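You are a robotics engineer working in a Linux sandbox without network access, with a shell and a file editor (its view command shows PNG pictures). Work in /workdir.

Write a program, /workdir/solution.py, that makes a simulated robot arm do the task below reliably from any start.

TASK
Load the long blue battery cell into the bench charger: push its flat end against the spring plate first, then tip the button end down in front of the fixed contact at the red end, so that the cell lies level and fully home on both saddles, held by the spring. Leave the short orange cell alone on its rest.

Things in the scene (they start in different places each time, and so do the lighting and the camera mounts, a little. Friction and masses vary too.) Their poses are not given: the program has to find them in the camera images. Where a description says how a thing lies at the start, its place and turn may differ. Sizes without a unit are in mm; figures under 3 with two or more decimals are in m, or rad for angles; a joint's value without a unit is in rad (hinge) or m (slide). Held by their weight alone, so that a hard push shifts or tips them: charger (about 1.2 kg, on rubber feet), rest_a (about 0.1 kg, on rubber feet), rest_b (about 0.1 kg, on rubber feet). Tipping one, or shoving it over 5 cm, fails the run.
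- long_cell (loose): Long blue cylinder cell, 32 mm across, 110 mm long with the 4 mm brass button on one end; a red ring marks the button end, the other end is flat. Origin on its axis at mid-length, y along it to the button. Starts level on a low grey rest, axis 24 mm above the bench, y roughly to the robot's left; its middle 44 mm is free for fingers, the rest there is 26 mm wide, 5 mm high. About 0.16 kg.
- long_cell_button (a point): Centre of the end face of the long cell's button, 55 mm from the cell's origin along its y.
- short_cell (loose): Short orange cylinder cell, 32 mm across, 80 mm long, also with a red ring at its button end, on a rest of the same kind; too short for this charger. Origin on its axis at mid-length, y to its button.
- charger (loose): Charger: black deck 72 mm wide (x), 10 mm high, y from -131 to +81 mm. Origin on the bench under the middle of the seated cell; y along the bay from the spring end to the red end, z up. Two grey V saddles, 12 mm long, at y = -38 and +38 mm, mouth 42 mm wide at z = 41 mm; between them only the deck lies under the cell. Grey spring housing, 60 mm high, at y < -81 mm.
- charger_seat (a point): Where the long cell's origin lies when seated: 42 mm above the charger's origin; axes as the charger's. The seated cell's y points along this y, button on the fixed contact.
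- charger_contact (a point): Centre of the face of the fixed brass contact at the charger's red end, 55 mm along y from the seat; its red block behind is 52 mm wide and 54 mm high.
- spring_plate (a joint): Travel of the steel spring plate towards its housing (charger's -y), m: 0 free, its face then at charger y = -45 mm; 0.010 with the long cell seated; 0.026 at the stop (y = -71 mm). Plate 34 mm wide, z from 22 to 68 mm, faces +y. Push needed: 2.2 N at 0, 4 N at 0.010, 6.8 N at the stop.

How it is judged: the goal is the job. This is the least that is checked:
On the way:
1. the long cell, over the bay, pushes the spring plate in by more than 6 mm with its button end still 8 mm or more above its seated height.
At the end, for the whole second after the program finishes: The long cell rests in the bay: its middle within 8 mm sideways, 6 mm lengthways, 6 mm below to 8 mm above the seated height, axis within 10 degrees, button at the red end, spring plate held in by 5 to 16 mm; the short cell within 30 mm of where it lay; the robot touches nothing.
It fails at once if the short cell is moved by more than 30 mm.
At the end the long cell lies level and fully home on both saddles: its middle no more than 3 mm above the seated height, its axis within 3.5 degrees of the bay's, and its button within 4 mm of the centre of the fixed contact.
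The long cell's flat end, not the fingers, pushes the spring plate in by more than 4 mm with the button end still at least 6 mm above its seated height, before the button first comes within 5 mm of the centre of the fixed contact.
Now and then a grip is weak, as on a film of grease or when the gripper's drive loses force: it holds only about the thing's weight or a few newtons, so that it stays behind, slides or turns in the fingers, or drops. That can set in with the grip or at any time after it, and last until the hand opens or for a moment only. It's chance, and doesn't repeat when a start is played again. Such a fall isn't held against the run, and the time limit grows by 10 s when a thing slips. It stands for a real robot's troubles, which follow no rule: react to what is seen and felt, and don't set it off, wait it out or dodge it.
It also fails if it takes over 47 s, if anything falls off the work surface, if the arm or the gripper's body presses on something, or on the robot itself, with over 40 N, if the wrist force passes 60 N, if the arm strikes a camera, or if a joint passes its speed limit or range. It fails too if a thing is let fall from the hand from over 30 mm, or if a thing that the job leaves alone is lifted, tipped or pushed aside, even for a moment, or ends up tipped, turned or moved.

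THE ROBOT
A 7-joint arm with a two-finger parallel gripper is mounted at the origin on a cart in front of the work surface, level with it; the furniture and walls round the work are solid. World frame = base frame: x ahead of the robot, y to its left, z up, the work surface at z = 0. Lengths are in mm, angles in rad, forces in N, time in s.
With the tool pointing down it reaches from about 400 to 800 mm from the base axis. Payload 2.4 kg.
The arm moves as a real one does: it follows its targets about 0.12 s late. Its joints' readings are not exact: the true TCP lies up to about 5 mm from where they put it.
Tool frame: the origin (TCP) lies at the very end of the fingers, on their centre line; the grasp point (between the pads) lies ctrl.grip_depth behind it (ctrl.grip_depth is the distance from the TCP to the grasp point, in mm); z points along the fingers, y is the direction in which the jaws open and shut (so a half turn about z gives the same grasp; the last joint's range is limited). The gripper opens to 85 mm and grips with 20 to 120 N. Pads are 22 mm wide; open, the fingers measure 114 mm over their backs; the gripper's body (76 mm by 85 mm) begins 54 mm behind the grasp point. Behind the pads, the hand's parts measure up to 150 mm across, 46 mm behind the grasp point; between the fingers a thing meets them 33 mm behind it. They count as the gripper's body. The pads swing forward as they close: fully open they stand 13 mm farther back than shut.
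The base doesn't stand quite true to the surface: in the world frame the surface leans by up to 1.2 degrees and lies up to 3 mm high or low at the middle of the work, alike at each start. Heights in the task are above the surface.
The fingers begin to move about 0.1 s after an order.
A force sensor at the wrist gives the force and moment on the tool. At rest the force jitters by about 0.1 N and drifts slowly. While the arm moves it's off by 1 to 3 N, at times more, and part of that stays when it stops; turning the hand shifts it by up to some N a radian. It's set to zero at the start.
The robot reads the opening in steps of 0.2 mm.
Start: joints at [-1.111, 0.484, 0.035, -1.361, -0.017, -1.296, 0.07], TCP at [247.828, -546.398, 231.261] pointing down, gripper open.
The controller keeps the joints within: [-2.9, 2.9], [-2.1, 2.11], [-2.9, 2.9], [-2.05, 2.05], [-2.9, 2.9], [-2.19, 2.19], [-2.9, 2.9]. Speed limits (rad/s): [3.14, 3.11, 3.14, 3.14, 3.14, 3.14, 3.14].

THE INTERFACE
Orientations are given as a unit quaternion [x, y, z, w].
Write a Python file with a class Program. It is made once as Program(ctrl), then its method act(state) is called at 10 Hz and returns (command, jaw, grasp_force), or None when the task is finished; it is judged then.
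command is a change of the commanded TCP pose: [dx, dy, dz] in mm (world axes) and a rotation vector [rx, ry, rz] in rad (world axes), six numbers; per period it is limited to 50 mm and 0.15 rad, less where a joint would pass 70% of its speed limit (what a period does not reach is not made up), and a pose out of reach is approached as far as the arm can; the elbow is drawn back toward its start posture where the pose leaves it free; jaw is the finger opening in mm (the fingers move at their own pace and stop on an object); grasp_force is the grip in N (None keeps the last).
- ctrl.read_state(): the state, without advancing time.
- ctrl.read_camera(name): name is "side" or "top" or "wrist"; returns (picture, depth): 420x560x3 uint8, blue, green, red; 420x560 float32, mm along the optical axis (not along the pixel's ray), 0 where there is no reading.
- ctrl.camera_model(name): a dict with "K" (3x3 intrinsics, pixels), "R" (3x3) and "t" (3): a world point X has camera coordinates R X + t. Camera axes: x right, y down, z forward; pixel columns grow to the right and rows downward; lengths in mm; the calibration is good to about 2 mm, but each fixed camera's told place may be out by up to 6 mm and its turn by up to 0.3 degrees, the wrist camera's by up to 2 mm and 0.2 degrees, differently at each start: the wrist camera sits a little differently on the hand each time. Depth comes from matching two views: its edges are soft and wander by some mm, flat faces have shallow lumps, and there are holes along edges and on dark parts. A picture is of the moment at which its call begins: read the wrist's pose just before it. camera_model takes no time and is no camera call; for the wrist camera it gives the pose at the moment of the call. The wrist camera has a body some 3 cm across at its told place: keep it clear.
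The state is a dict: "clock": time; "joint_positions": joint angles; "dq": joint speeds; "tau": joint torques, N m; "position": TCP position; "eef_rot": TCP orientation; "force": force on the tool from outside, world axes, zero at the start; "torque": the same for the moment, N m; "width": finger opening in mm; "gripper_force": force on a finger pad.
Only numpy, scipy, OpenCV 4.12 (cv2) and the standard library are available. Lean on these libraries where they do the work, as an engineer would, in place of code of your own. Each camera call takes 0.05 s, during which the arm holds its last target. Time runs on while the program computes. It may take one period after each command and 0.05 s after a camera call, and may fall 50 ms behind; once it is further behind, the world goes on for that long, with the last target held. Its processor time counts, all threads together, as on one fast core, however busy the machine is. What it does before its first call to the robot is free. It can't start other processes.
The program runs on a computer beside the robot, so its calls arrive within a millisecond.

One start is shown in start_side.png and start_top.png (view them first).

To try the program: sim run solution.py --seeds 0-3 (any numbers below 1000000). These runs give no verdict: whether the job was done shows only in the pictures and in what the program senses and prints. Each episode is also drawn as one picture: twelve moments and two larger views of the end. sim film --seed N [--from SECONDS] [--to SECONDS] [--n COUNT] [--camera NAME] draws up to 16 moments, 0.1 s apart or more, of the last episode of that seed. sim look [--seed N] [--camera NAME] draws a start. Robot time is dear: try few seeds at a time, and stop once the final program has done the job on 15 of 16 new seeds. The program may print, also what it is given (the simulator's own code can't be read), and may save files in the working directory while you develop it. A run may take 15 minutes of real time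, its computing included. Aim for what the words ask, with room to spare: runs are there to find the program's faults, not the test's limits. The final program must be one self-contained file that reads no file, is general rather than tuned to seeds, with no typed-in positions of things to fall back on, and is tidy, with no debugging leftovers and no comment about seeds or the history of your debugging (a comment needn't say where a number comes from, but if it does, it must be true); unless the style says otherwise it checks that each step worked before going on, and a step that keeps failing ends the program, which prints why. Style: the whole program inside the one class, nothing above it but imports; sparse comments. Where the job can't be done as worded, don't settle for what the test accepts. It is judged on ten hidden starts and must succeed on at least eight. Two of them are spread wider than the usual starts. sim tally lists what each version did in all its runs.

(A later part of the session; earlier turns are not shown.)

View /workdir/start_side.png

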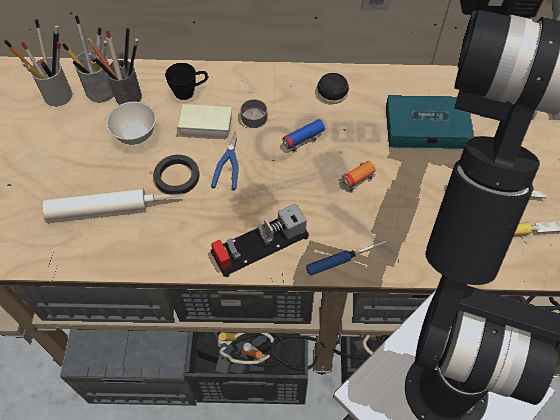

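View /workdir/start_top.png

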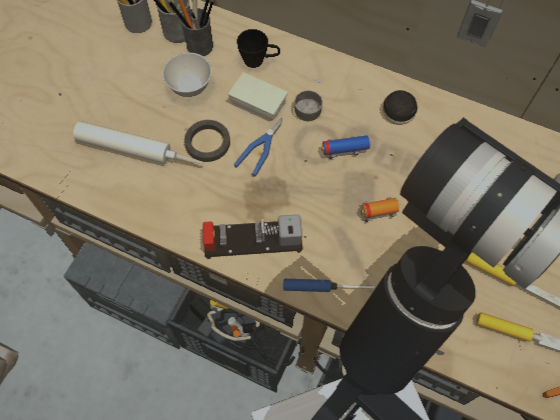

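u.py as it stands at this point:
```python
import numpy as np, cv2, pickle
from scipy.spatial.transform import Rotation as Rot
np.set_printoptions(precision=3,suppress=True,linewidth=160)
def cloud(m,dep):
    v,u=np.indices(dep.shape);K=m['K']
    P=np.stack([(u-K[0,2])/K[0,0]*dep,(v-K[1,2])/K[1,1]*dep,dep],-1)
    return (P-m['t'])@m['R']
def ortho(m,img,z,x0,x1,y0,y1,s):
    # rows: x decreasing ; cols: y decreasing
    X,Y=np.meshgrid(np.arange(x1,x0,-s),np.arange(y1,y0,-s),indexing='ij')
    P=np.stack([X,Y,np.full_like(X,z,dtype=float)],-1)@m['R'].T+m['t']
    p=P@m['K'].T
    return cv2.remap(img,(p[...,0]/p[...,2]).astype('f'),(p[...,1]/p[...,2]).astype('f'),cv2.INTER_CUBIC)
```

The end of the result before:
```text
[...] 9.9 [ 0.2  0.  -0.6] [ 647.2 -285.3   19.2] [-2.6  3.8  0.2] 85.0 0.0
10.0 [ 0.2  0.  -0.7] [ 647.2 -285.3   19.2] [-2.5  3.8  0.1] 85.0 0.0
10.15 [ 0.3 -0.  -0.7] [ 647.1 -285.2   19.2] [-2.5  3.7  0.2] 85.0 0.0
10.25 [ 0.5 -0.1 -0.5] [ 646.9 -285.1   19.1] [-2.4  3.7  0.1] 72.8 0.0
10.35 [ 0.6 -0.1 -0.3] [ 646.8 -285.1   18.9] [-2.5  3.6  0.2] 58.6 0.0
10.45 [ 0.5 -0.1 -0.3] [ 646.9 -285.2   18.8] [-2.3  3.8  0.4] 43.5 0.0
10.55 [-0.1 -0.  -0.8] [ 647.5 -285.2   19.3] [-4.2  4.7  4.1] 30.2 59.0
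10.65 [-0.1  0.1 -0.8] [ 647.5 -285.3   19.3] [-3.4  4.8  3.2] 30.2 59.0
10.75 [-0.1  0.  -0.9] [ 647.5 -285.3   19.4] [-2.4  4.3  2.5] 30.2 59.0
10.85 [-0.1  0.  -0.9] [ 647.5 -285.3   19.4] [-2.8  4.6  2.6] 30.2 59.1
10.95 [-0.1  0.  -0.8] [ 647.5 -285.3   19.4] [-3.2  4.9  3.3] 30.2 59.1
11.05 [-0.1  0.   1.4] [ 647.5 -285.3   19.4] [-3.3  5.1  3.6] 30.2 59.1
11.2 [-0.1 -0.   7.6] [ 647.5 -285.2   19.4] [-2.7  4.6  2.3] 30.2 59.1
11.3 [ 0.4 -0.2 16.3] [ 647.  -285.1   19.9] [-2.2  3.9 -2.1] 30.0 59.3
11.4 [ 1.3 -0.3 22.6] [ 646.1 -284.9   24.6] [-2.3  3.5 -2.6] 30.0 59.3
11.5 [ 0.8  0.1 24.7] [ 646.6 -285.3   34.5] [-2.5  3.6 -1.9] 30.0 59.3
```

```bash
cd /workdir; cat > a2.py <<'E'
exec(open('a1.py').read().split('for tag')[0])
out=[]
for tag,st,m,im,dep in S[1:4]:
    P=cloud(m,dep);w,sd=plane(P,dep);n=np.r_[-w[:2],1];n/=np.linalg.norm(n)
    y=np.array([-np.sin(np.radians(15.1)),np.cos(np.radians(15.1)),0]);y-=n*(y@n);y/=np.linalg.norm(y);x=np.cross(y,n)
    o=np.array([486.5,10.2,56.8])-54*n-68*y
    Q=(P-o)@np.c_[x,y,n];X,Y,Z=np.moveaxis(Q,2,0);ok=dep>0
    def pr(nm,k):print(tag,nm,np.percentile(X[k&ok],[2,98]),np.percentile(Y[k&ok],[2,50,98]),np.median(Z[k&ok]))
    pr('red',(abs(Y-68)<20)&(abs(X)<40)&(abs(Z-54)<2))
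    pr('hs',(abs(Y+103)<35)&(abs(X)<40)&(abs(Z-60)<2))
    pr('sad+',(abs(Y-38)<13)&(abs(X)<30)&(Z>25)&(Z<45))
    pr('plateface',(abs(Y+45)<8)&(abs(X)<12)&(Z>45)&(Z<62))
    pr('platetop',(abs(Y+45)<15)&(abs(X)<20)&(Z>66)&(Z<72))
    pr('hsface',(abs(Y+81)<8)&(abs(X)>14)&(abs(X)<20)&(Z>35)&(Z<54))
    h=cv2.cvtColor(im,cv2.COLOR_BGR2HSV);b=(h[...,0]>98)&(h[...,0]<130)&(h[...,1]>110)&ok&(Z<30)
    print('screwdriver/pliers top',np.percentile(Z[b],[50,95,99.5]))
    k=ok&(abs(X)<22)&(Z<90)&(abs(Y+20)<130);g=np.zeros((360,1040,3),'u1');g[np.clip((85-Z[k])*4,0,359).astype(int),np.clip((Y[k]+150)*4,0,1039).astype(int)]=np.maximum(im[k],60);out.append(g)
cv2.imwrite('m.png',np.vstack(out))
E
python3 a2.py
```

View /workdir/m.png

```text
ch200 red [-23.273  23.056] [59.037 68.329 77.379] 54.31134727629013
ch200 hs [-22.057  22.936] [-123.325 -100.468  -81.342] 60.518564854541
ch200 sad+ [-22.414  23.803] [31.763 38.527 44.17 ] 32.80326543343392
ch200 plateface [-11.457  11.688] [-52.45  -44.445 -43.426] 54.83936668613
ch200 platetop [-13.478  14.765] [-48.136 -45.611 -43.753] 67.64064959060573
ch200 hsface [-19.838  19.841] [-80.919 -79.992 -78.567] 44.7814300282024
screwdriver/pliers top [23.296 25.578 29.159]
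ch130 red [-23.181  23.103] [58.897 68.535 77.651] 54.170287243197464
ch130 hs [-22.627  22.725] [-122.707 -100.174  -81.77 ] 60.305086080709614
ch130 sad+ [-23.159  23.252] [32.578 38.883 44.407] 32.92856133954682
ch130 plateface [-11.416  11.549] [-44.844 -43.858 -42.739] 53.810476224045175
ch130 platetop [-14.131  14.477] [-49.208 -45.773 -43.895] 67.68236062565853
ch130 hsface [-19.631  19.81 ] [-80.953 -79.99  -78.978] 44.85485714100658
screwdriver/pliers top [22.952 25.128 25.808]
ch95 red [-23.581  23.195] [58.831 68.618 77.871] 54.081782279329275
ch95 hs [-23.346  22.819] [-113.024  -95.362  -81.413] 60.121197984025116
ch95 sad+ [-23.342  23.085] [32.73  39.37  44.253] 32.91704895756363
ch95 plateface [-11.592  11.544] [-45.248 -44.237 -43.367] 54.20944520108207
ch95 platetop [-14.632  15.382] [-48.605 -45.334 -43.708] 67.65808259074444
ch95 hsface [-19.788  19.838] [-81.631 -80.158 -78.781] 44.8439344568254
screwdriver/pliers top [22.897 24.963 25.753]
```

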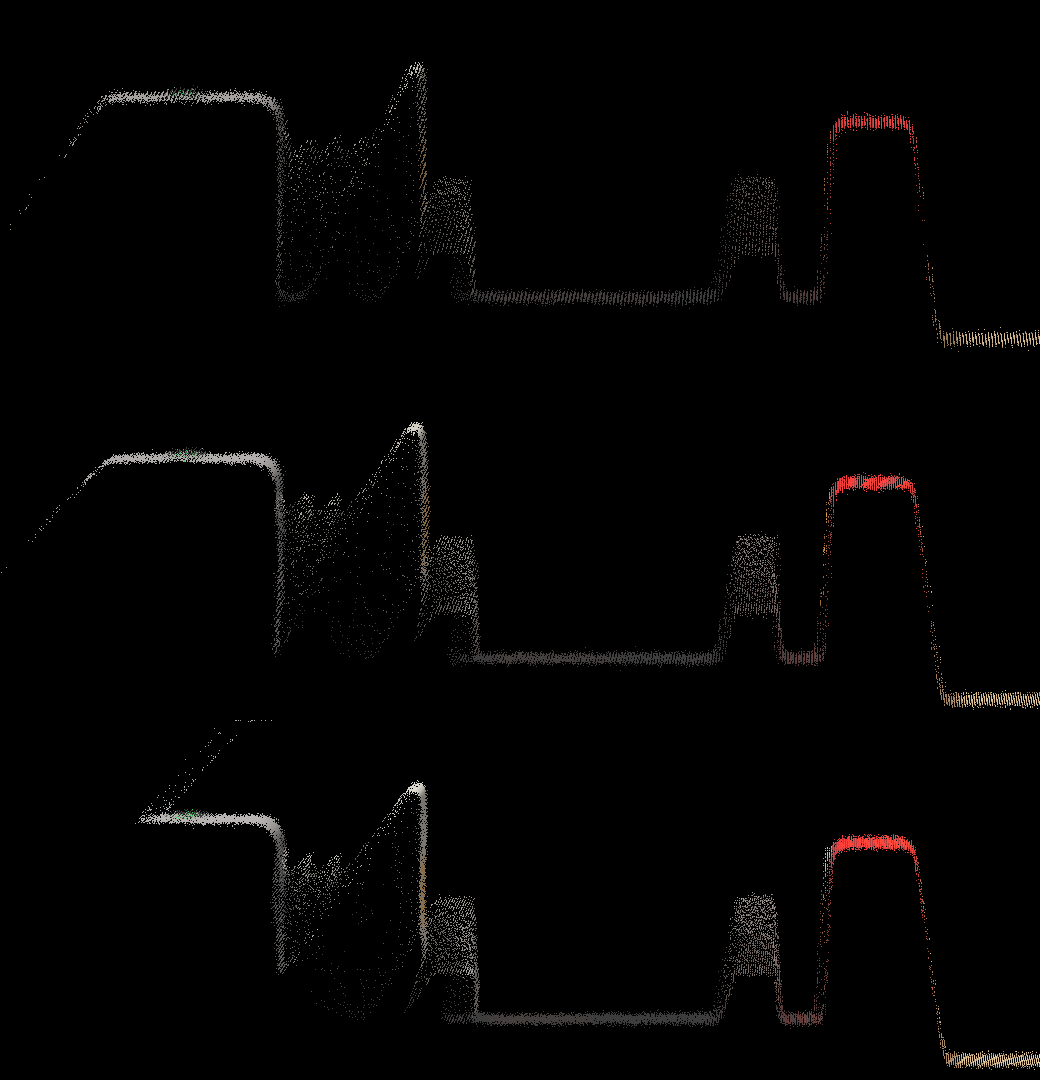

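```bash
cd /workdir; cat > solution.py <<'E'
from types import SimpleNamespace

import cv2
import numpy as np
from scipy import ndimage
from scipy.optimize import least_squares
from scipy.spatial.transform import Rotation


class Program:
    """Loads the long cell into the charger. Lengths in mm; a cell pose is (centre, axis)."""

    EX, EY, EZ = np.eye(3)
    RADIUS, HALF_LENGTH, RING_START = 16.0, 55.0, 38.2
    # Charger frame.
    SEAT_Z, PLATE_Y, BLOCK_Y, BLOCK_Z, HOUSING_Y, HOUSING_Z = 42.0, -45.0, 67.5, 54.0, -103.0, 60.0
    PUSHED_Y, ENTRY_Z, ENTRY_TILT, LEAN_TILT = -62.0, 46.0, 0.32, 0.28
    CARRY_Z, VIEW_Z = 98.0, 115.0
    GRIP, FIRM_GRIP = 60.0, 100.0
    ATTEMPTS = 6

    class GiveUp(Exception):
        pass

    def __init__(self, ctrl):
        self.ctrl = ctrl
        self.jaw, self.grip = 85.0, self.GRIP
        self.charger = None
        self.charger_side = None
        self.short_cell = None
        self.held = None
        self.jaw_centre = 0.0
        self.steps = self.run()

    def act(self, state):
        self.state = state
        try:
            return next(self.steps), self.jaw, self.grip
        except StopIteration:
            return None
        except self.GiveUp as reason:
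            self.say(f"giving up: {reason}")
            return None

    def say(self, text):
        print(f"{self.state['clock']:5.1f} s  {text}")

    # ---- the job ----

    def run(self):
        self.resync()
        self.home = self.position, self.rotation
        cell = yield from self.survey()
        for attempt in range(self.ATTEMPTS + 1):
            cell, side, view = yield from self.locate_cell(cell)
            if self.is_loaded(cell, view):
                self.say("the cell is seated and held by the spring")
                return
            if attempt == self.ATTEMPTS:
                break
            trouble = yield from self.pick(cell, side, view)
            if not trouble and not self.in_bay(cell):
                trouble = yield from self.carry(cell)
            if not trouble:
                trouble = yield from self.insert()
            if trouble:
                self.say(f"{trouble}; looking again")
            cell = self.held_in_world()
            yield from self.release()
        raise self.GiveUp(f"the cell is not seated after {self.ATTEMPTS} attempts")

    def survey(self):
        """Rough poses from the fixed cameras; returns the long cell's, if it is in sight."""
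        cell = None
        for _ in range(3):
            for name in ("side", "top"):
                view = self.look(name)
                self.charger = self.charger or self.spot_charger(view)
                cell = cell or self.spot_cell(view)
                if self.short_cell is None:
                    self.short_cell = self.spot_short_cell(view)
                yield from self.wait(1)
            if self.charger and cell:
                break
        if not self.charger:
            raise self.GiveUp("no charger in sight")
        return cell

    def locate_cell(self, guess):
        """Measures the cell from above, with the hand turned as it will be for the grasp."""
        searches = 0
        for _ in range(10):
            if guess is None:
                if searches == 3:
                    break
                guess = yield from self.search(searches)
                searches += 1
                continue
            side = self.side_for(guess)
            if self.in_bay(guess):
                view = yield from self.measure_charger(side)
            else:
                if side != self.charger_side:
                    yield from self.measure_charger(side)
                yield from self.hover(guess[0], self.pointing_down(side * guess[1], self.EZ))
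                view = self.look("wrist")
            cell = self.spot_cell(view)
            if cell and self.same_pose(cell, guess, 30, 0.5) and self.side_for(cell, side) == side:
                yield from self.wait(2)
                view = self.look("wrist")
                again = self.spot_cell(view)
                if again and self.same_pose(cell, again, 1.5, 0.05):
                    return again, side, view
                cell = again
            guess = cell
        raise self.GiveUp("the long cell was not found lying still")

    def search(self, stage):
        if stage == 1:
            yield from self.move(np.r_[self.position[:2], 300.0], self.rotation, 350)
        elif stage == 2:
            yield from self.move(*self.home, 450)
        for name in ("wrist", "side", "top"):
            cell = self.spot_cell(self.look(name))
            yield from self.wait(1)
            if cell:
                return cell
        return None

    def measure_charger(self, side):
        # The camera's mounting error only cancels if the hand faces the same way when it inserts.
        for _ in range(3):
            origin, axes = self.charger
            rotation = self.pointing_down(side * axes[:, 1], self.EZ)
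            yield from self.hover(origin + axes[:, 1] * (-15 if side > 0 else -5), rotation, 10)
            view = self.look("wrist")
            fitted = self.fit_charger(view)
            if fitted is None:
                if self.charger_side == side:
                    return view
                continue
            self.charger = fitted
            if np.linalg.norm((fitted[0] - origin)[:2]) < 20 and fitted[1][:, 1] @ axes[:, 1] > 0.99:
                self.charger_side = side
                return view
        raise self.GiveUp("the wrist camera could not measure the charger")

    def pick(self, cell, side, view):
        position, rotation, self.jaw = self.plan_grasp(cell, side, view)
        self.grip = self.GRIP
        self.held = self.to_tool(cell, position, rotation)
        approach = rotation.apply(self.EZ)
        yield from self.move(position - 45 * approach, rotation, 200, settle=1)
        if (yield from self.move(position, rotation, 70, limit=12, settle=2)):
            return "the fingers met something on the way down"
        self.jaw = 0.0
        for _ in range(10):
            width = self.state["width"]
            yield from self.wait(1)
            if width < 35 and abs(self.state["width"] - width) < 0.3:
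                break
        held = self.see_held()
        if held is None or not 27 < self.state["width"] < 34:
            return "the grasp missed"
        self.held = held
        self.jaw_centre = held[0][1]
        if self.state["gripper_force"] < self.grip / 3:
            return "the grip is weak"
        return None

    def carry(self, start):
        raised = self.position + self.EZ * max(self.CARRY_Z - self.to_charger(start)[0][2], 10)
        above_bay = self.bay_pose(self.PLATE_Y + 7, self.CARRY_Z, 0)
        trouble = yield from self.move(self.position + 10 * self.EZ, self.rotation, 60,
                                       watch=self.check_grip, settle=1)
        trouble = trouble or (yield from self.move(raised, self.rotation, 130,
                                                   watch=self.check_grip, settle=0))
        for position, rotation in self.route(above_bay):
            trouble = trouble or (yield from self.move(position, rotation, 180,
                                                       watch=self.check_grip, settle=1))
        if trouble and self.holding():
            here = self.held_in_world()[0]
            if np.linalg.norm((here - start[0])[:2]) < np.linalg.norm((here - above_bay[0])[:2]):
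                yield from self.set_down(start)
            else:
                yield from self.set_down(self.bay_pose(self.PLATE_Y + 2, self.SEAT_Z + 1, self.LEAN_TILT))
        return trouble

    def route(self, goal):
        """Hand poses to the goal, bent where the straight way leads over the short cell."""
        end, rotation = self.hand_for(goal)
        if self.short_cell is None:
            return [(end, rotation)]
        across = self.unit(np.cross(end - self.position, self.EZ))

        def cost(via):
            path = np.vstack([np.linspace(self.position, via, 15), np.linspace(via, end, 15)])
            gaps = np.linalg.norm((path - self.short_cell)[:, :2], axis=1)
            wanted = min(100, gaps[0], gaps[-1])
            length = np.linalg.norm(via - self.position) + np.linalg.norm(end - via)
            return length + 5 * max(wanted - gaps.min(), 0) + 5 * max(420 - np.hypot(*via[:2]), 0)

        middle = (self.position + end) / 2
        shift = min(range(-140, 141, 20), key=lambda s: cost(middle + s * across))
        if shift == 0:
            return [(end, rotation)]
        via = middle + shift * across
        return [(via, self.turn_towards(end, rotation)(0.5)), (end, rotation)]

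    def insert(self):
        centre, axis = self.to_charger(self.held_in_world())
        if self.button_is_down(centre, axis):
            tilt = max(np.arcsin(axis[2]), 0.0)
            stages = []
        else:
            tilt = self.ENTRY_TILT
            stages = [(self.PLATE_Y + (5 if centre[2] > 75 else 0), self.ENTRY_Z, tilt, 60)]
        # Push the plate in, tip the button down, ease back up to the contact.
        stages += [(self.PUSHED_Y, self.ENTRY_Z, tilt, 20),
                   (self.PUSHED_Y, self.ENTRY_Z - 1, tilt / 2, 30),
                   (self.PUSHED_Y, self.ENTRY_Z - 1.5, 0, 30),
                   (-self.HALF_LENGTH - 1, self.ENTRY_Z - 1.5, 0, 20)]
        for flat_y, flat_z, angle, speed in stages:
            trouble = yield from self.move(*self.hand_for(self.bay_pose(flat_y, flat_z, angle)), speed,
                                           turn_speed=0.45, limit=15, watch=self.check_grip, settle=1)
            if trouble:
                yield from self.leave_in_bay()
                return trouble
        yield from self.lower_onto_saddles()
        return None

    def lower_onto_saddles(self):
        seat = self.bay_pose(-self.HALF_LENGTH - 1, self.SEAT_Z - 1, 0)
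        yield from self.move(*self.hand_for(seat), 8, turn_speed=0.4, limit=8, settle=2)

    def leave_in_bay(self):
        """Brings the cell to where it stays put when the hand opens."""
        self.held = self.see_held() or self.held
        if not self.holding():
            return
        if self.button_is_down(*self.to_charger(self.held_in_world())):
            seat = self.bay_pose(-self.HALF_LENGTH - 1, self.SEAT_Z + 1, 0)
            yield from self.move(*self.hand_for(seat), 30, turn_speed=0.4, limit=10, settle=2)
        else:
            lean = self.bay_pose(self.PLATE_Y + 1, self.SEAT_Z + 1, self.LEAN_TILT)
            yield from self.move(*self.hand_for(lean), 40, turn_speed=0.5, limit=12, settle=2)

    def set_down(self, goal):
        position, rotation = self.hand_for(goal)
        if np.linalg.norm((position - self.position)[:2]) > 12:
            height = self.hand_for(self.bay_pose(self.PLATE_Y, self.CARRY_Z, 0))[0][2]
            level = self.hand_for((goal[0], self.unit(goal[1] * [1, 1, 0])))
            yield from self.move(np.r_[level[0][:2], height], level[1], 180,
                                 watch=self.check_holding, settle=1)
        for clearance, speed in ((12, 110), (0, 30)):
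            self.held = self.see_held() or self.held
            if not self.holding():
                return
            position, rotation = self.hand_for(goal)
            position[2] = max(position[2], self.charger[0][2] + 4)
            if self.position[2] > position[2] + clearance:
                if (yield from self.move(position + clearance * self.EZ, rotation, speed, limit=10,
                                         watch=self.check_holding, settle=2)):
                    return

    def release(self):
        self.jaw = max(self.state["width"], 48.0)
        for _ in range(8):
            yield from self.wait(1)
            if self.state["width"] > self.jaw - 2:
                break
        self.resync()
        if self.position[2] < self.charger[0][2] + 75:
            yield from self.move(self.position - 50 * self.rotation.apply(self.EZ), self.rotation,
                                 150, settle=0)
        self.jaw = 85.0

    # ---- checks ----

    def holding(self):
        return self.state["width"] > 24

    def check_holding(self):
        return None if self.holding() else "the cell was lost"

    def check_grip(self):
        held = self.see_held()
        if held is None or not self.holding():
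            return "the cell was lost"
        if not self.same_pose(held, self.held, 2.5, 0.06):
            self.held, self.grip = held, self.FIRM_GRIP
            return "the cell slipped"
        return None

    def is_loaded(self, cell, view):
        centre, axis = self.to_charger(cell)
        button_gap = centre + self.HALF_LENGTH * (axis - self.EY) - self.SEAT_Z * self.EZ
        if centre[2] - self.SEAT_Z > 2 or axis[1] < np.cos(0.04) or np.linalg.norm(button_gap) > 3:
            return False
        x, y, z = self.charger_points(view).T
        plate = y[(abs(x) < 13) & (abs(y + 58) < 18) & (abs(z - 67) < 2)]
        return len(plate) > 10 and 5 < self.PLATE_Y - np.percentile(plate, 95) < 16

    def in_bay(self, cell):
        centre, axis = self.to_charger(cell)
        flat = centre - self.HALF_LENGTH * axis
        return (abs(flat[0]) < 6 and -72 < flat[1] < -32 and flat[2] < 52
                and abs(axis[0]) < 0.15 and axis[1] > 0.9)

    def button_is_down(self, centre, axis):
        """Whether the button end is in front of the red block rather than above it."""
        rim = centre + (self.HALF_LENGTH - 4) * axis - self.RADIUS * np.cross(self.EX, axis)
        return rim[1] < 57 and rim[2] < self.BLOCK_Z - 1

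    def same_pose(self, first, second, distance, angle):
        return (np.linalg.norm(first[0] - second[0]) < distance
                and first[1] @ second[1] > np.cos(angle))

    # ---- geometry ----

    @staticmethod
    def unit(vector):
        return vector / np.linalg.norm(vector)

    @staticmethod
    def heading(position, direction):
        """Yaw of a direction, counted from the arm's bearing as the last joint sees it."""
        bearing = np.arctan2(position[1], position[0])
        yaw = np.arctan2(direction[1], direction[0])
        return bearing, (yaw - bearing + np.pi) % (2 * np.pi) - np.pi

    def side_for(self, cell, current=None):
        """+1 puts the wrist camera over the button end, -1 over the flat end."""
        current = current or self.charger_side or 1
        poses = [cell, (self.charger[0], self.charger[1][:, 1])]

        def strain(side):
            return max(abs(self.heading(centre, side * axis)[1] - 0.1) for centre, axis in poses)

        return current if strain(current) < max(2.6, strain(-current)) else -current

    def pointing_down(self, forward, up):
        """Tool orientation with z against `up` and x as near to `forward` as that allows."""
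        across = self.unit(np.cross(forward, up))
        return Rotation.from_matrix(np.column_stack([np.cross(up, across), across, -up]))

    def to_charger(self, cell):
        origin, axes = self.charger
        return (cell[0] - origin) @ axes, cell[1] @ axes

    def to_tool(self, cell, position, rotation):
        return rotation.inv().apply(cell[0] - position), rotation.inv().apply(cell[1])

    def held_in_world(self):
        rotation = Rotation.from_quat(self.state["eef_rot"])
        return self.state["position"] + rotation.apply(self.held[0]), rotation.apply(self.held[1])

    def bay_pose(self, flat_y, flat_z, tilt):
        """Cell pose with the flat end's upper rim at flat_y and its centre at flat_z."""
        origin, axes = self.charger
        axis = np.array([0, np.cos(tilt), np.sin(tilt)])
        flat = np.array([0, flat_y + self.RADIUS * np.sin(tilt), flat_z])
        return origin + axes @ (flat + self.HALF_LENGTH * axis), axes @ axis

    def hand_for(self, cell):
        """The hand pose that puts the held cell at the given pose."""
        centre, axis = self.held
        side = np.sign(axis[0])
        axis = self.unit(np.r_[axis[:2], np.clip(axis[2], -0.5, 0.5)])
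        across = side * self.unit(np.cross(cell[1], self.charger[1][:, 2]))
        rotation, _ = Rotation.align_vectors([cell[1], across], [axis, self.EY], weights=[np.inf, 1])
        return cell[0] - rotation.apply(centre), rotation

    def plan_grasp(self, cell, side, view):
        """The grasp nearest to the plain one that leaves room for the fingers."""
        centre, axis = cell
        solid = view.valid & ~view.edges
        points = view.points[::3, ::3][solid[::3, ::3]] - centre
        points = points[(np.linalg.norm(points, axis=1) < 100) & (points[:, 2] < 70)
                        & (np.linalg.norm(np.cross(points, axis), axis=1) > self.RADIUS + 3)]
        points = points[abs(points @ axis) < 45]
        upright = self.pointing_down(side * axis, self.unit(self.EZ - axis[2] * axis))
        usual_shift = 0 if side > 0 else -5
        plans = []
        for roll in (0, 0.25, -0.25, 0.5, -0.5):
            rotation = upright * Rotation.from_rotvec(roll * self.EX)
            x, y, z = rotation.inv().apply(points).T
            for shift in usual_shift + np.array([0, 6, -6, 12, -12]):
                for reach in (15, 11, 8):
                    behind = reach - z
                    near = (behind > -3.5) & (abs(x - shift) < np.where(behind < 45, 14, 22))
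                    inner = abs(y[near]) - np.interp(behind[near], [0, 35, 65], [11, 16, 40])
                    for opening in (58, 48, 41):
                        cost = (np.count_nonzero(inner < opening / 2 + 1) + 30 * abs(roll)
                                + abs(shift - usual_shift) + (15 - reach) + (58 - opening) / 3)
                        offset = [shift, -self.jaw_centre, reach]
                        plans.append((cost, offset, rotation, float(opening)))
        _, offset, rotation, opening = min(plans, key=lambda plan: plan[0])
        return centre + rotation.apply(offset), rotation, opening

    # ---- motion ----

    def resync(self):
        self.position = self.state["position"].copy()
        self.rotation = Rotation.from_quat(self.state["eef_rot"])

    def wait(self, periods):
        for _ in range(periods):
            yield np.zeros(6)

    def step_to(self, position, rotation):
        command = np.r_[position - self.position, (rotation * self.rotation.inv()).as_rotvec()]
        self.position, self.rotation = position, rotation
        return command

    def turn_towards(self, position, rotation):
        """Interpolates from the present orientation, the way round that the last joint allows."""
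        start = self.rotation
        yaw = (sum(self.heading(position, rotation.apply(self.EX)))
               - sum(self.heading(self.position, start.apply(self.EX))))
        rest = (start.inv() * Rotation.from_rotvec(-yaw * self.EZ) * rotation).as_rotvec()
        return lambda share: (Rotation.from_rotvec(share * yaw * self.EZ) * start
                              * Rotation.from_rotvec(share * rest))

    def move(self, position, rotation, speed, turn_speed=1.3, limit=25, watch=None, settle=3):
        """Straight move; stops early and returns why if the force or `watch` objects."""
        start, force = self.position, self.state["force"].copy()
        turn = self.turn_towards(position, rotation)
        angle = 4 * (turn(0.25) * self.rotation.inv()).magnitude()
        periods = 10 * max(np.linalg.norm(position - start) / speed, angle / turn_speed, 0.1)
        ramp = 4 if speed > 100 and periods > 3 else 2
        profile = np.convolve(np.ones(int(np.ceil(periods))), np.ones(ramp))
        shares = np.r_[np.cumsum(profile) / profile.sum(), np.ones(settle)]
        for index, share in enumerate(shares):
            yield self.step_to(start + share * (position - start), turn(share))
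            if np.linalg.norm(self.state["force"] - force) > limit:
                yield self.step_to(self.state["position"].copy(), Rotation.from_quat(self.state["eef_rot"]))
                yield from self.wait(2)
                return "the hand met resistance"
            trouble = watch and (len(shares) - index) % 2 == 1 and watch()
            if trouble:
                yield from self.wait(2)
                return trouble
        return None

    def hover(self, point, rotation, extra=0):
        position = np.r_[point[:2], self.charger[0][2] + self.VIEW_Z + extra]
        if self.position[2] < position[2] - 25 and np.linalg.norm((position - self.position)[:2]) > 50:
            yield from self.move(np.r_[self.position[:2], position[2]], self.rotation, 250, settle=0)
        for _ in range(2):
            yield from self.move(position, rotation, 400)
            self.resync()
            if (np.linalg.norm(self.position - position) < 10
                    and (self.rotation * rotation.inv()).magnitude() < 0.1):
                break

    # ---- vision ----

    def look(self, name):
        state = self.ctrl.read_state()
        model = self.ctrl.camera_model(name)
        picture, depth = self.ctrl.read_camera(name)
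        rows, columns = np.indices(depth.shape, dtype=np.float32)
        pixels = np.dstack([columns, rows, np.ones_like(rows)])
        rays = cv2.transform(pixels, model["R"].T @ np.linalg.inv(model["K"]))
        eye = -model["R"].T @ model["t"]
        points = rays * depth[..., None] + eye.astype(np.float32)
        hue, saturation, value = cv2.split(cv2.cvtColor(picture, cv2.COLOR_BGR2HSV))
        valid = depth > 0
        vivid = (saturation > 105) & (value > 35)
        filled = cv2.medianBlur(depth, 5)
        view = SimpleNamespace(
            close=name == "wrist", state=state, eye=eye, rays=rays, points=points, valid=valid,
            area=(depth / model["K"][0, 0]) ** 2, grey=saturation < 60, dark=value < 90,
            edges=cv2.morphologyEx(filled, cv2.MORPH_GRADIENT, np.ones((3, 3))) > 4,
            blue=vivid & (hue > 98) & (hue < 130), red=vivid & ((hue < 7) | (hue > 170)),
            orange=(hue >= 8) & (hue < 22) & (saturation > 150) & (value > 90))
        view.normal, view.level = self.fit_bench(points[::6, ::6][valid[::6, ::6]])
        view.height = points @ view.normal.astype(np.float32) - view.level
        view.on_bench = valid & (view.height > 10) & (view.height < 120)
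        return view

    def fit_bench(self, points):
        points = points[(abs(points[:, 2]) < 25) & (np.hypot(points[:, 0], points[:, 1]) > 300)]
        if len(points) < 200:
            return self.EZ, 0.0
        design = np.c_[points[:, :2], np.ones(len(points))]
        misfit = points[:, 2] - np.median(points[:, 2])
        for share in (70, 60, 60, 60):
            keep = abs(misfit) < np.percentile(abs(misfit), share)
            plane = np.linalg.lstsq(design[keep], points[keep, 2], rcond=None)[0]
            misfit = points[:, 2] - design @ plane
        normal = self.unit(np.r_[-plane[:2], 1])
        return normal, plane[2] * normal[2]

    def blobs(self, view, mask, least_area):
        """Connected parts of a mask that cover at least so many mm^2, largest first."""
        closed = cv2.morphologyEx(mask.astype(np.uint8), cv2.MORPH_CLOSE, np.ones((3, 3)))
        count, labels = cv2.connectedComponents(closed)
        areas = np.bincount(labels[mask], view.area[mask], count)
        return [(labels == label) & mask for label in np.argsort(-areas) if areas[label] > least_area]

    @staticmethod
    def grow(mask, pixels):
        return cv2.dilate(mask.astype(np.uint8), np.ones((2 * pixels + 1,) * 2)) > 0

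    def spot_short_cell(self, view):
        reach = np.hypot(view.points[..., 0], view.points[..., 1])
        mask = view.orange & view.on_bench & (view.height > 20) & (view.points[..., 0] > 150) & (reach < 900)
        for blob in self.blobs(view, mask, 600):
            if (self.grow(blob, 2) & view.red).sum() > 3:
                return view.points[blob].mean(axis=0)
        return None

    def spot_charger(self, view):
        """A red block with a dark deck and, beyond it, a grey housing."""
        housing = view.points[view.valid & view.grey & (abs(view.height - self.HOUSING_Z + 3) < 10)]
        deck = view.points[view.valid & view.dark & (abs(view.height - 12) < 12)]
        span = self.BLOCK_Y - self.HOUSING_Y
        for blob in self.blobs(view, view.red & view.on_bench & (view.height > 25), 500):
            heights = view.height[blob]
            block = view.points[blob][heights >= np.median(heights)].mean(axis=0)
            near = housing[abs(np.linalg.norm((housing - block)[:, :2], axis=1) - span) < 30]
            best = 30, None
            for point in near[::max(len(near) // 40, 1)]:
                group = near[np.linalg.norm((near - point)[:, :2], axis=1) < 35]
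                middle = (block + group.mean(axis=0)) / 2
                score = min(len(group), np.sum(np.linalg.norm((deck - middle)[:, :2], axis=1) < 40))
                if score > best[0]:
                    best = score, group.mean(axis=0)
            if best[1] is not None:
                return self.charger_frame(view, block, best[1])
        return None

    def charger_frame(self, view, block, housing):
        across = self.unit(np.cross(block - housing, view.normal))
        along = np.cross(view.normal, across)
        foot = block - (block @ view.normal - view.level) * view.normal
        return foot - self.BLOCK_Y * along, np.column_stack([across, along, view.normal])

    def charger_points(self, view, mask=True):
        return (view.points[view.valid & mask] - self.charger[0]) @ self.charger[1]

    def fit_charger(self, view):
        """Refines the charger's pose from the top faces of its red block and its housing."""
        origin, axes = self.charger
        centres = []
        for mask, y, z, width, length in ((view.red, self.BLOCK_Y, self.BLOCK_Z, 47, 19),
                                          (view.grey, self.HOUSING_Y, self.HOUSING_Z, 45, None)):
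            points = self.charger_points(view, mask & (abs(view.height - z) < 2))
            points = points[(abs(points[:, 0]) < 55) & (abs(points[:, 1] - y) < 35)]
            if len(points) < 150:
                return None
            middle = np.median(points, axis=0)
            points = points[abs(points[:, 1] - middle[1]) < (14 if length else 20)]
            low, high = np.percentile(points, [2, 98], axis=0)
            if abs(high[0] - low[0] - width) > 6 or (length and abs(high[1] - low[1] - length) > 4):
                return None
            centres.append(origin + axes @ (low + high) / 2)
        return self.charger_frame(view, *centres)

    def spot_cell(self, view):
        """The highest blue body with a red ring; exact if seen by the wrist camera."""
        mask = view.blue & view.on_bench & (view.height > (26.5 if view.close else 15))
        blobs = self.blobs(view, mask, 700)
        for blob in sorted(blobs, key=lambda blob: -np.median(view.height[blob])):
            if view.close:
                cell = self.fit_cell(view, blob)
                if cell:
                    return cell
                continue
            ring = view.points[self.grow(blob, 2) & view.red & view.on_bench]
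            centre, axis = self.main_axis(view.points[blob])
            if len(ring) > 3 and abs((ring.mean(axis=0) - centre) @ axis) > 25:
                axis = self.unit(axis * [1, 1, 0]) * np.sign((ring.mean(axis=0) - centre) @ axis)
                return centre + 8 * axis - 10 * self.EZ, axis
        return None

    def see_held(self):
        """The cell's pose in the tool frame, or None if it is not between the fingers."""
        view = self.look("wrist")
        position, rotation = view.state["position"], Rotation.from_quat(view.state["eef_rot"])
        mask = view.blue & view.valid
        x, y, z = rotation.inv().apply(view.points[mask] - position).T
        mask[mask] = (abs(x) < 90) & (abs(y) < 22) & (z < 5 + abs(x) / 3)
        for blob in self.blobs(view, mask, 500)[:1]:
            cell = self.fit_cell(view, blob, rotation.apply(self.held[1]))
            if cell:
                return self.to_tool(cell, position, rotation)
        return None

    @staticmethod
    def main_axis(points):
        return points.mean(axis=0).astype(float), np.linalg.eigh(np.cov(points.T))[1][:, 2]

    def fit_cell(self, view, blob, known_axis=None):
        """Cylinder fit to the depth; the ring, or else the flat end, places it lengthways."""
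        points = view.points[blob & ~view.edges & ndimage.minimum_filter(view.blue, 5)]
        if len(points) < 150:
            return None
        points = points[::max(len(points) // 500, 1)]
        middle, axis = self.main_axis(points)
        across = self.unit(np.cross(axis, view.eye - middle))
        basis = np.column_stack([across, np.cross(across, axis)])

        def line(p):
            return middle + basis @ p[:2], self.unit(axis + basis @ p[2:])

        def misfit(p):
            centre, direction = line(p)
            return np.linalg.norm(np.cross(points - centre, direction), axis=1) - self.RADIUS

        fit = least_squares(misfit, [0, -13, 0, 0], loss="soft_l1", x_scale=[1, 1, 0.03, 0.03],
                            ftol=1e-4, max_nfev=15)
        if np.median(abs(fit.fun)) > 1.2:
            return None
        centre, axis = line(fit.x)

        def crossings(mask):
            """Where, along the axis, the mask's central rays enter and leave the cylinder."""
            rays, offset = view.rays[mask], view.eye - centre
            flat_rays, flat_offset = rays - np.outer(rays @ axis, axis), offset - (offset @ axis) * axis
            square = np.sum(flat_rays ** 2, axis=1)
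            nearest = -(flat_rays @ flat_offset) / square
            miss = np.linalg.norm(flat_offset + nearest[:, None] * flat_rays, axis=1)
            chord = np.sqrt(np.maximum(self.RADIUS ** 2 - miss ** 2, 0) / square)
            radius = np.linalg.norm(np.cross(view.points[mask] - centre, axis), axis=1)
            keep = (miss < 10) & (abs(radius - self.RADIUS) < 4)
            return [(offset @ axis + (nearest + s * chord) * (rays @ axis))[keep] for s in (-1, 1)]

        border = crossings(view.red & view.valid & self.grow(blob, 4))[0]
        if len(border) > 10:
            sign = np.sign(np.median(border))
            ring = sign * crossings(view.red & view.valid & self.grow(blob, 14))[0]
            start = np.percentile(ring[abs(ring - abs(np.median(border))) < 13], 2)
            return centre + sign * (start - self.RING_START) * axis, sign * axis
        if known_axis is None:
            return None
        sign = np.sign(known_axis @ axis)
        flat_end = np.percentile(np.max(sign * np.array(crossings(blob)), axis=0), 0.5)
        return centre + sign * (flat_end + self.HALF_LENGTH) * axis, sign * axis
E
cat > off.py <<'E'
from u import *
import time,importlib,solution
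class C:
    def read_state(s):return s.st
    def camera_model(s,n):return s.m
    def read_camera(s,n):return s.im,s.dep
c=C()
def view(p,n,st,m,im,dep):
    c.st,c.m,c.im,c.dep=st,m,im,dep;p.state=st;return p.look(n)
if __name__=='__main__':
  for k in range(4):
    d=pickle.load(open(f'd/p0_{k}.pk','rb'));p=solution.Program(c)
    for n in('side','top'):
        t=time.process_time();v=view(p,n,d['st'],*d[n]);t1=time.process_time();ch=p.spot_charger(v);print(k,n,ch[0],ch[1][:,1],p.spot_cell(v),p.spot_short_cell(v),round(t1-t,3),round(time.process_time()-t,3))
  S,L=pickle.load(open('d/p1_0.pk','rb'));p=solution.Program(c)
  for tag,st,m,im,dep in S[:-2]:
    t=time.process_time();v=view(p,'top' if tag=='top' else 'wrist',st,m,im,dep);t1=time.process_time()
    if tag=='top':p.charger=p.spot_charger(v)
    elif tag[:2]=='ch':p.charger=p.fit_charger(v);print(tag,p.charger[0],p.charger[1][:,1],p.spot_cell(v))
    elif tag[:4]=='cell':
        ce=p.spot_cell(v);print(tag,ce);g=p.plan_grasp(ce,1,v);print(g[0],g[2],p.to_tool(ce,g[0],g[1]))
    else:p.held=(0,np.array([1.,0,0]));print(tag,p.see_held())
    print('   t',round(t1-t,3),round(time.process_time()-t,3))
E
OMP_NUM_THREADS=1 OPENBLAS_NUM_THREADS=1 python3 off.py
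```

```text
0 side [544.157 119.473   0.648] [ 0.245  0.97  -0.001] (array([ 524.881, -146.322,   24.836]), array([0.179, 0.984, 0.   ])) [ 410.334 -278.131   31.033] 0.059 0.113
0 top [542.029 114.154   7.533] [ 0.267  0.964 -0.002] (array([ 521.721, -152.594,   30.774]), array([0.142, 0.99 , 0.   ])) [ 405.152 -281.796   40.005] 0.043 0.102
1 side [486.621  10.441   2.963] [-0.014  1.    -0.012] (array([ 535.779, -244.229,   29.926]), array([-0.009,  1.   ,  0.   ])) [ 448.027 -268.959   38.916] 0.036 0.091
1 top [484.447   9.852   6.687] [-0.078  0.997 -0.011] (array([ 535.67 , -242.881,   31.554]), array([-0.007,  1.   , -0.   ])) [ 447.272 -266.32    41.959] 0.024 0.073
2 side [498.224 -54.73   -0.646] [-0.23   0.973 -0.012] (array([ 642.089, -290.017,   26.422]), array([-0.422,  0.907,  0.   ])) [ 435.14  -261.89    34.937] 0.033 0.083
2 top [495.194 -46.005  -4.114] [-0.268  0.963 -0.008] (array([ 638.208, -277.506,   23.788]), array([-0.36 ,  0.933,  0.   ])) [ 433.908 -251.695   31.079] 0.027 0.079
3 side [554.231 -32.92   -5.186] [ 0.008  1.    -0.006] (array([ 435.526, -167.747,   17.37 ]), array([-0.625,  0.781,  0.   ])) [ 556.477 -312.751   29.282] 0.022 0.073
3 top [542.841 -29.679  -0.099] [ 0.052  0.999 -0.007] (array([ 427.983, -165.041,   22.588]), array([-0.612,  0.791,  0.   ])) [ 545.837 -307.269   37.884] 0.024 0.074
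   t 0.092 0.124
ch200 [505.419 -55.347   4.235] [-0.264  0.964 -0.017] None
   t 0.035 0.047
ch130 [505.249 -55.254   4.035] [-0.26   0.965 -0.016] None
   t 0.029 0.04
ch95 [505.034 -55.2     3.903] [-0.26   0.966 -0.016] None
   t 0.029 0.041
cell110 (array([ 647.164, -285.378,   32.55 ]), array([-0.336,  0.942, -0.021]))
[ 647.267 -285.669   17.554] 58.0 (array([  0.,  -0., -15.]), array([ 1., -0.,  0.]))
   t 0.03 0.086
cell60 (array([ 646.973, -285.254,   32.411]), array([-0.338,  0.941, -0.021]))
[ 645.167 -286.081   24.661] 41.0 (array([-0.,  0., -8.]), array([ 1.,  0., -0.]))
   t 0.028 0.084
cell_open (array([ 646.883, -285.284,   32.387]), array([-0.335,  0.942, -0.02 ]))
[ 650.956 -296.742   24.632] 41.0 (array([12.,  0., -8.]), array([ 1., -0.,  0.]))
   t 0.028 0.087
grip (array([  0.027,  -2.286, -12.889]), array([1.   , 0.004, 0.02 ]))
   t 0.029 0.103
lift (array([ -0.038,  -2.394, -12.9  ]), array([1.   , 0.001, 0.021]))
   t 0.028 0.093
over (array([ -0.008,  -2.474, -12.972]), array([1.  , 0.  , 0.02]))
   t 0.03 0.096
tilt (array([ -0.029,  -2.402, -12.951]), array([1.  , 0.  , 0.02]))
   t 0.028 0.089
```

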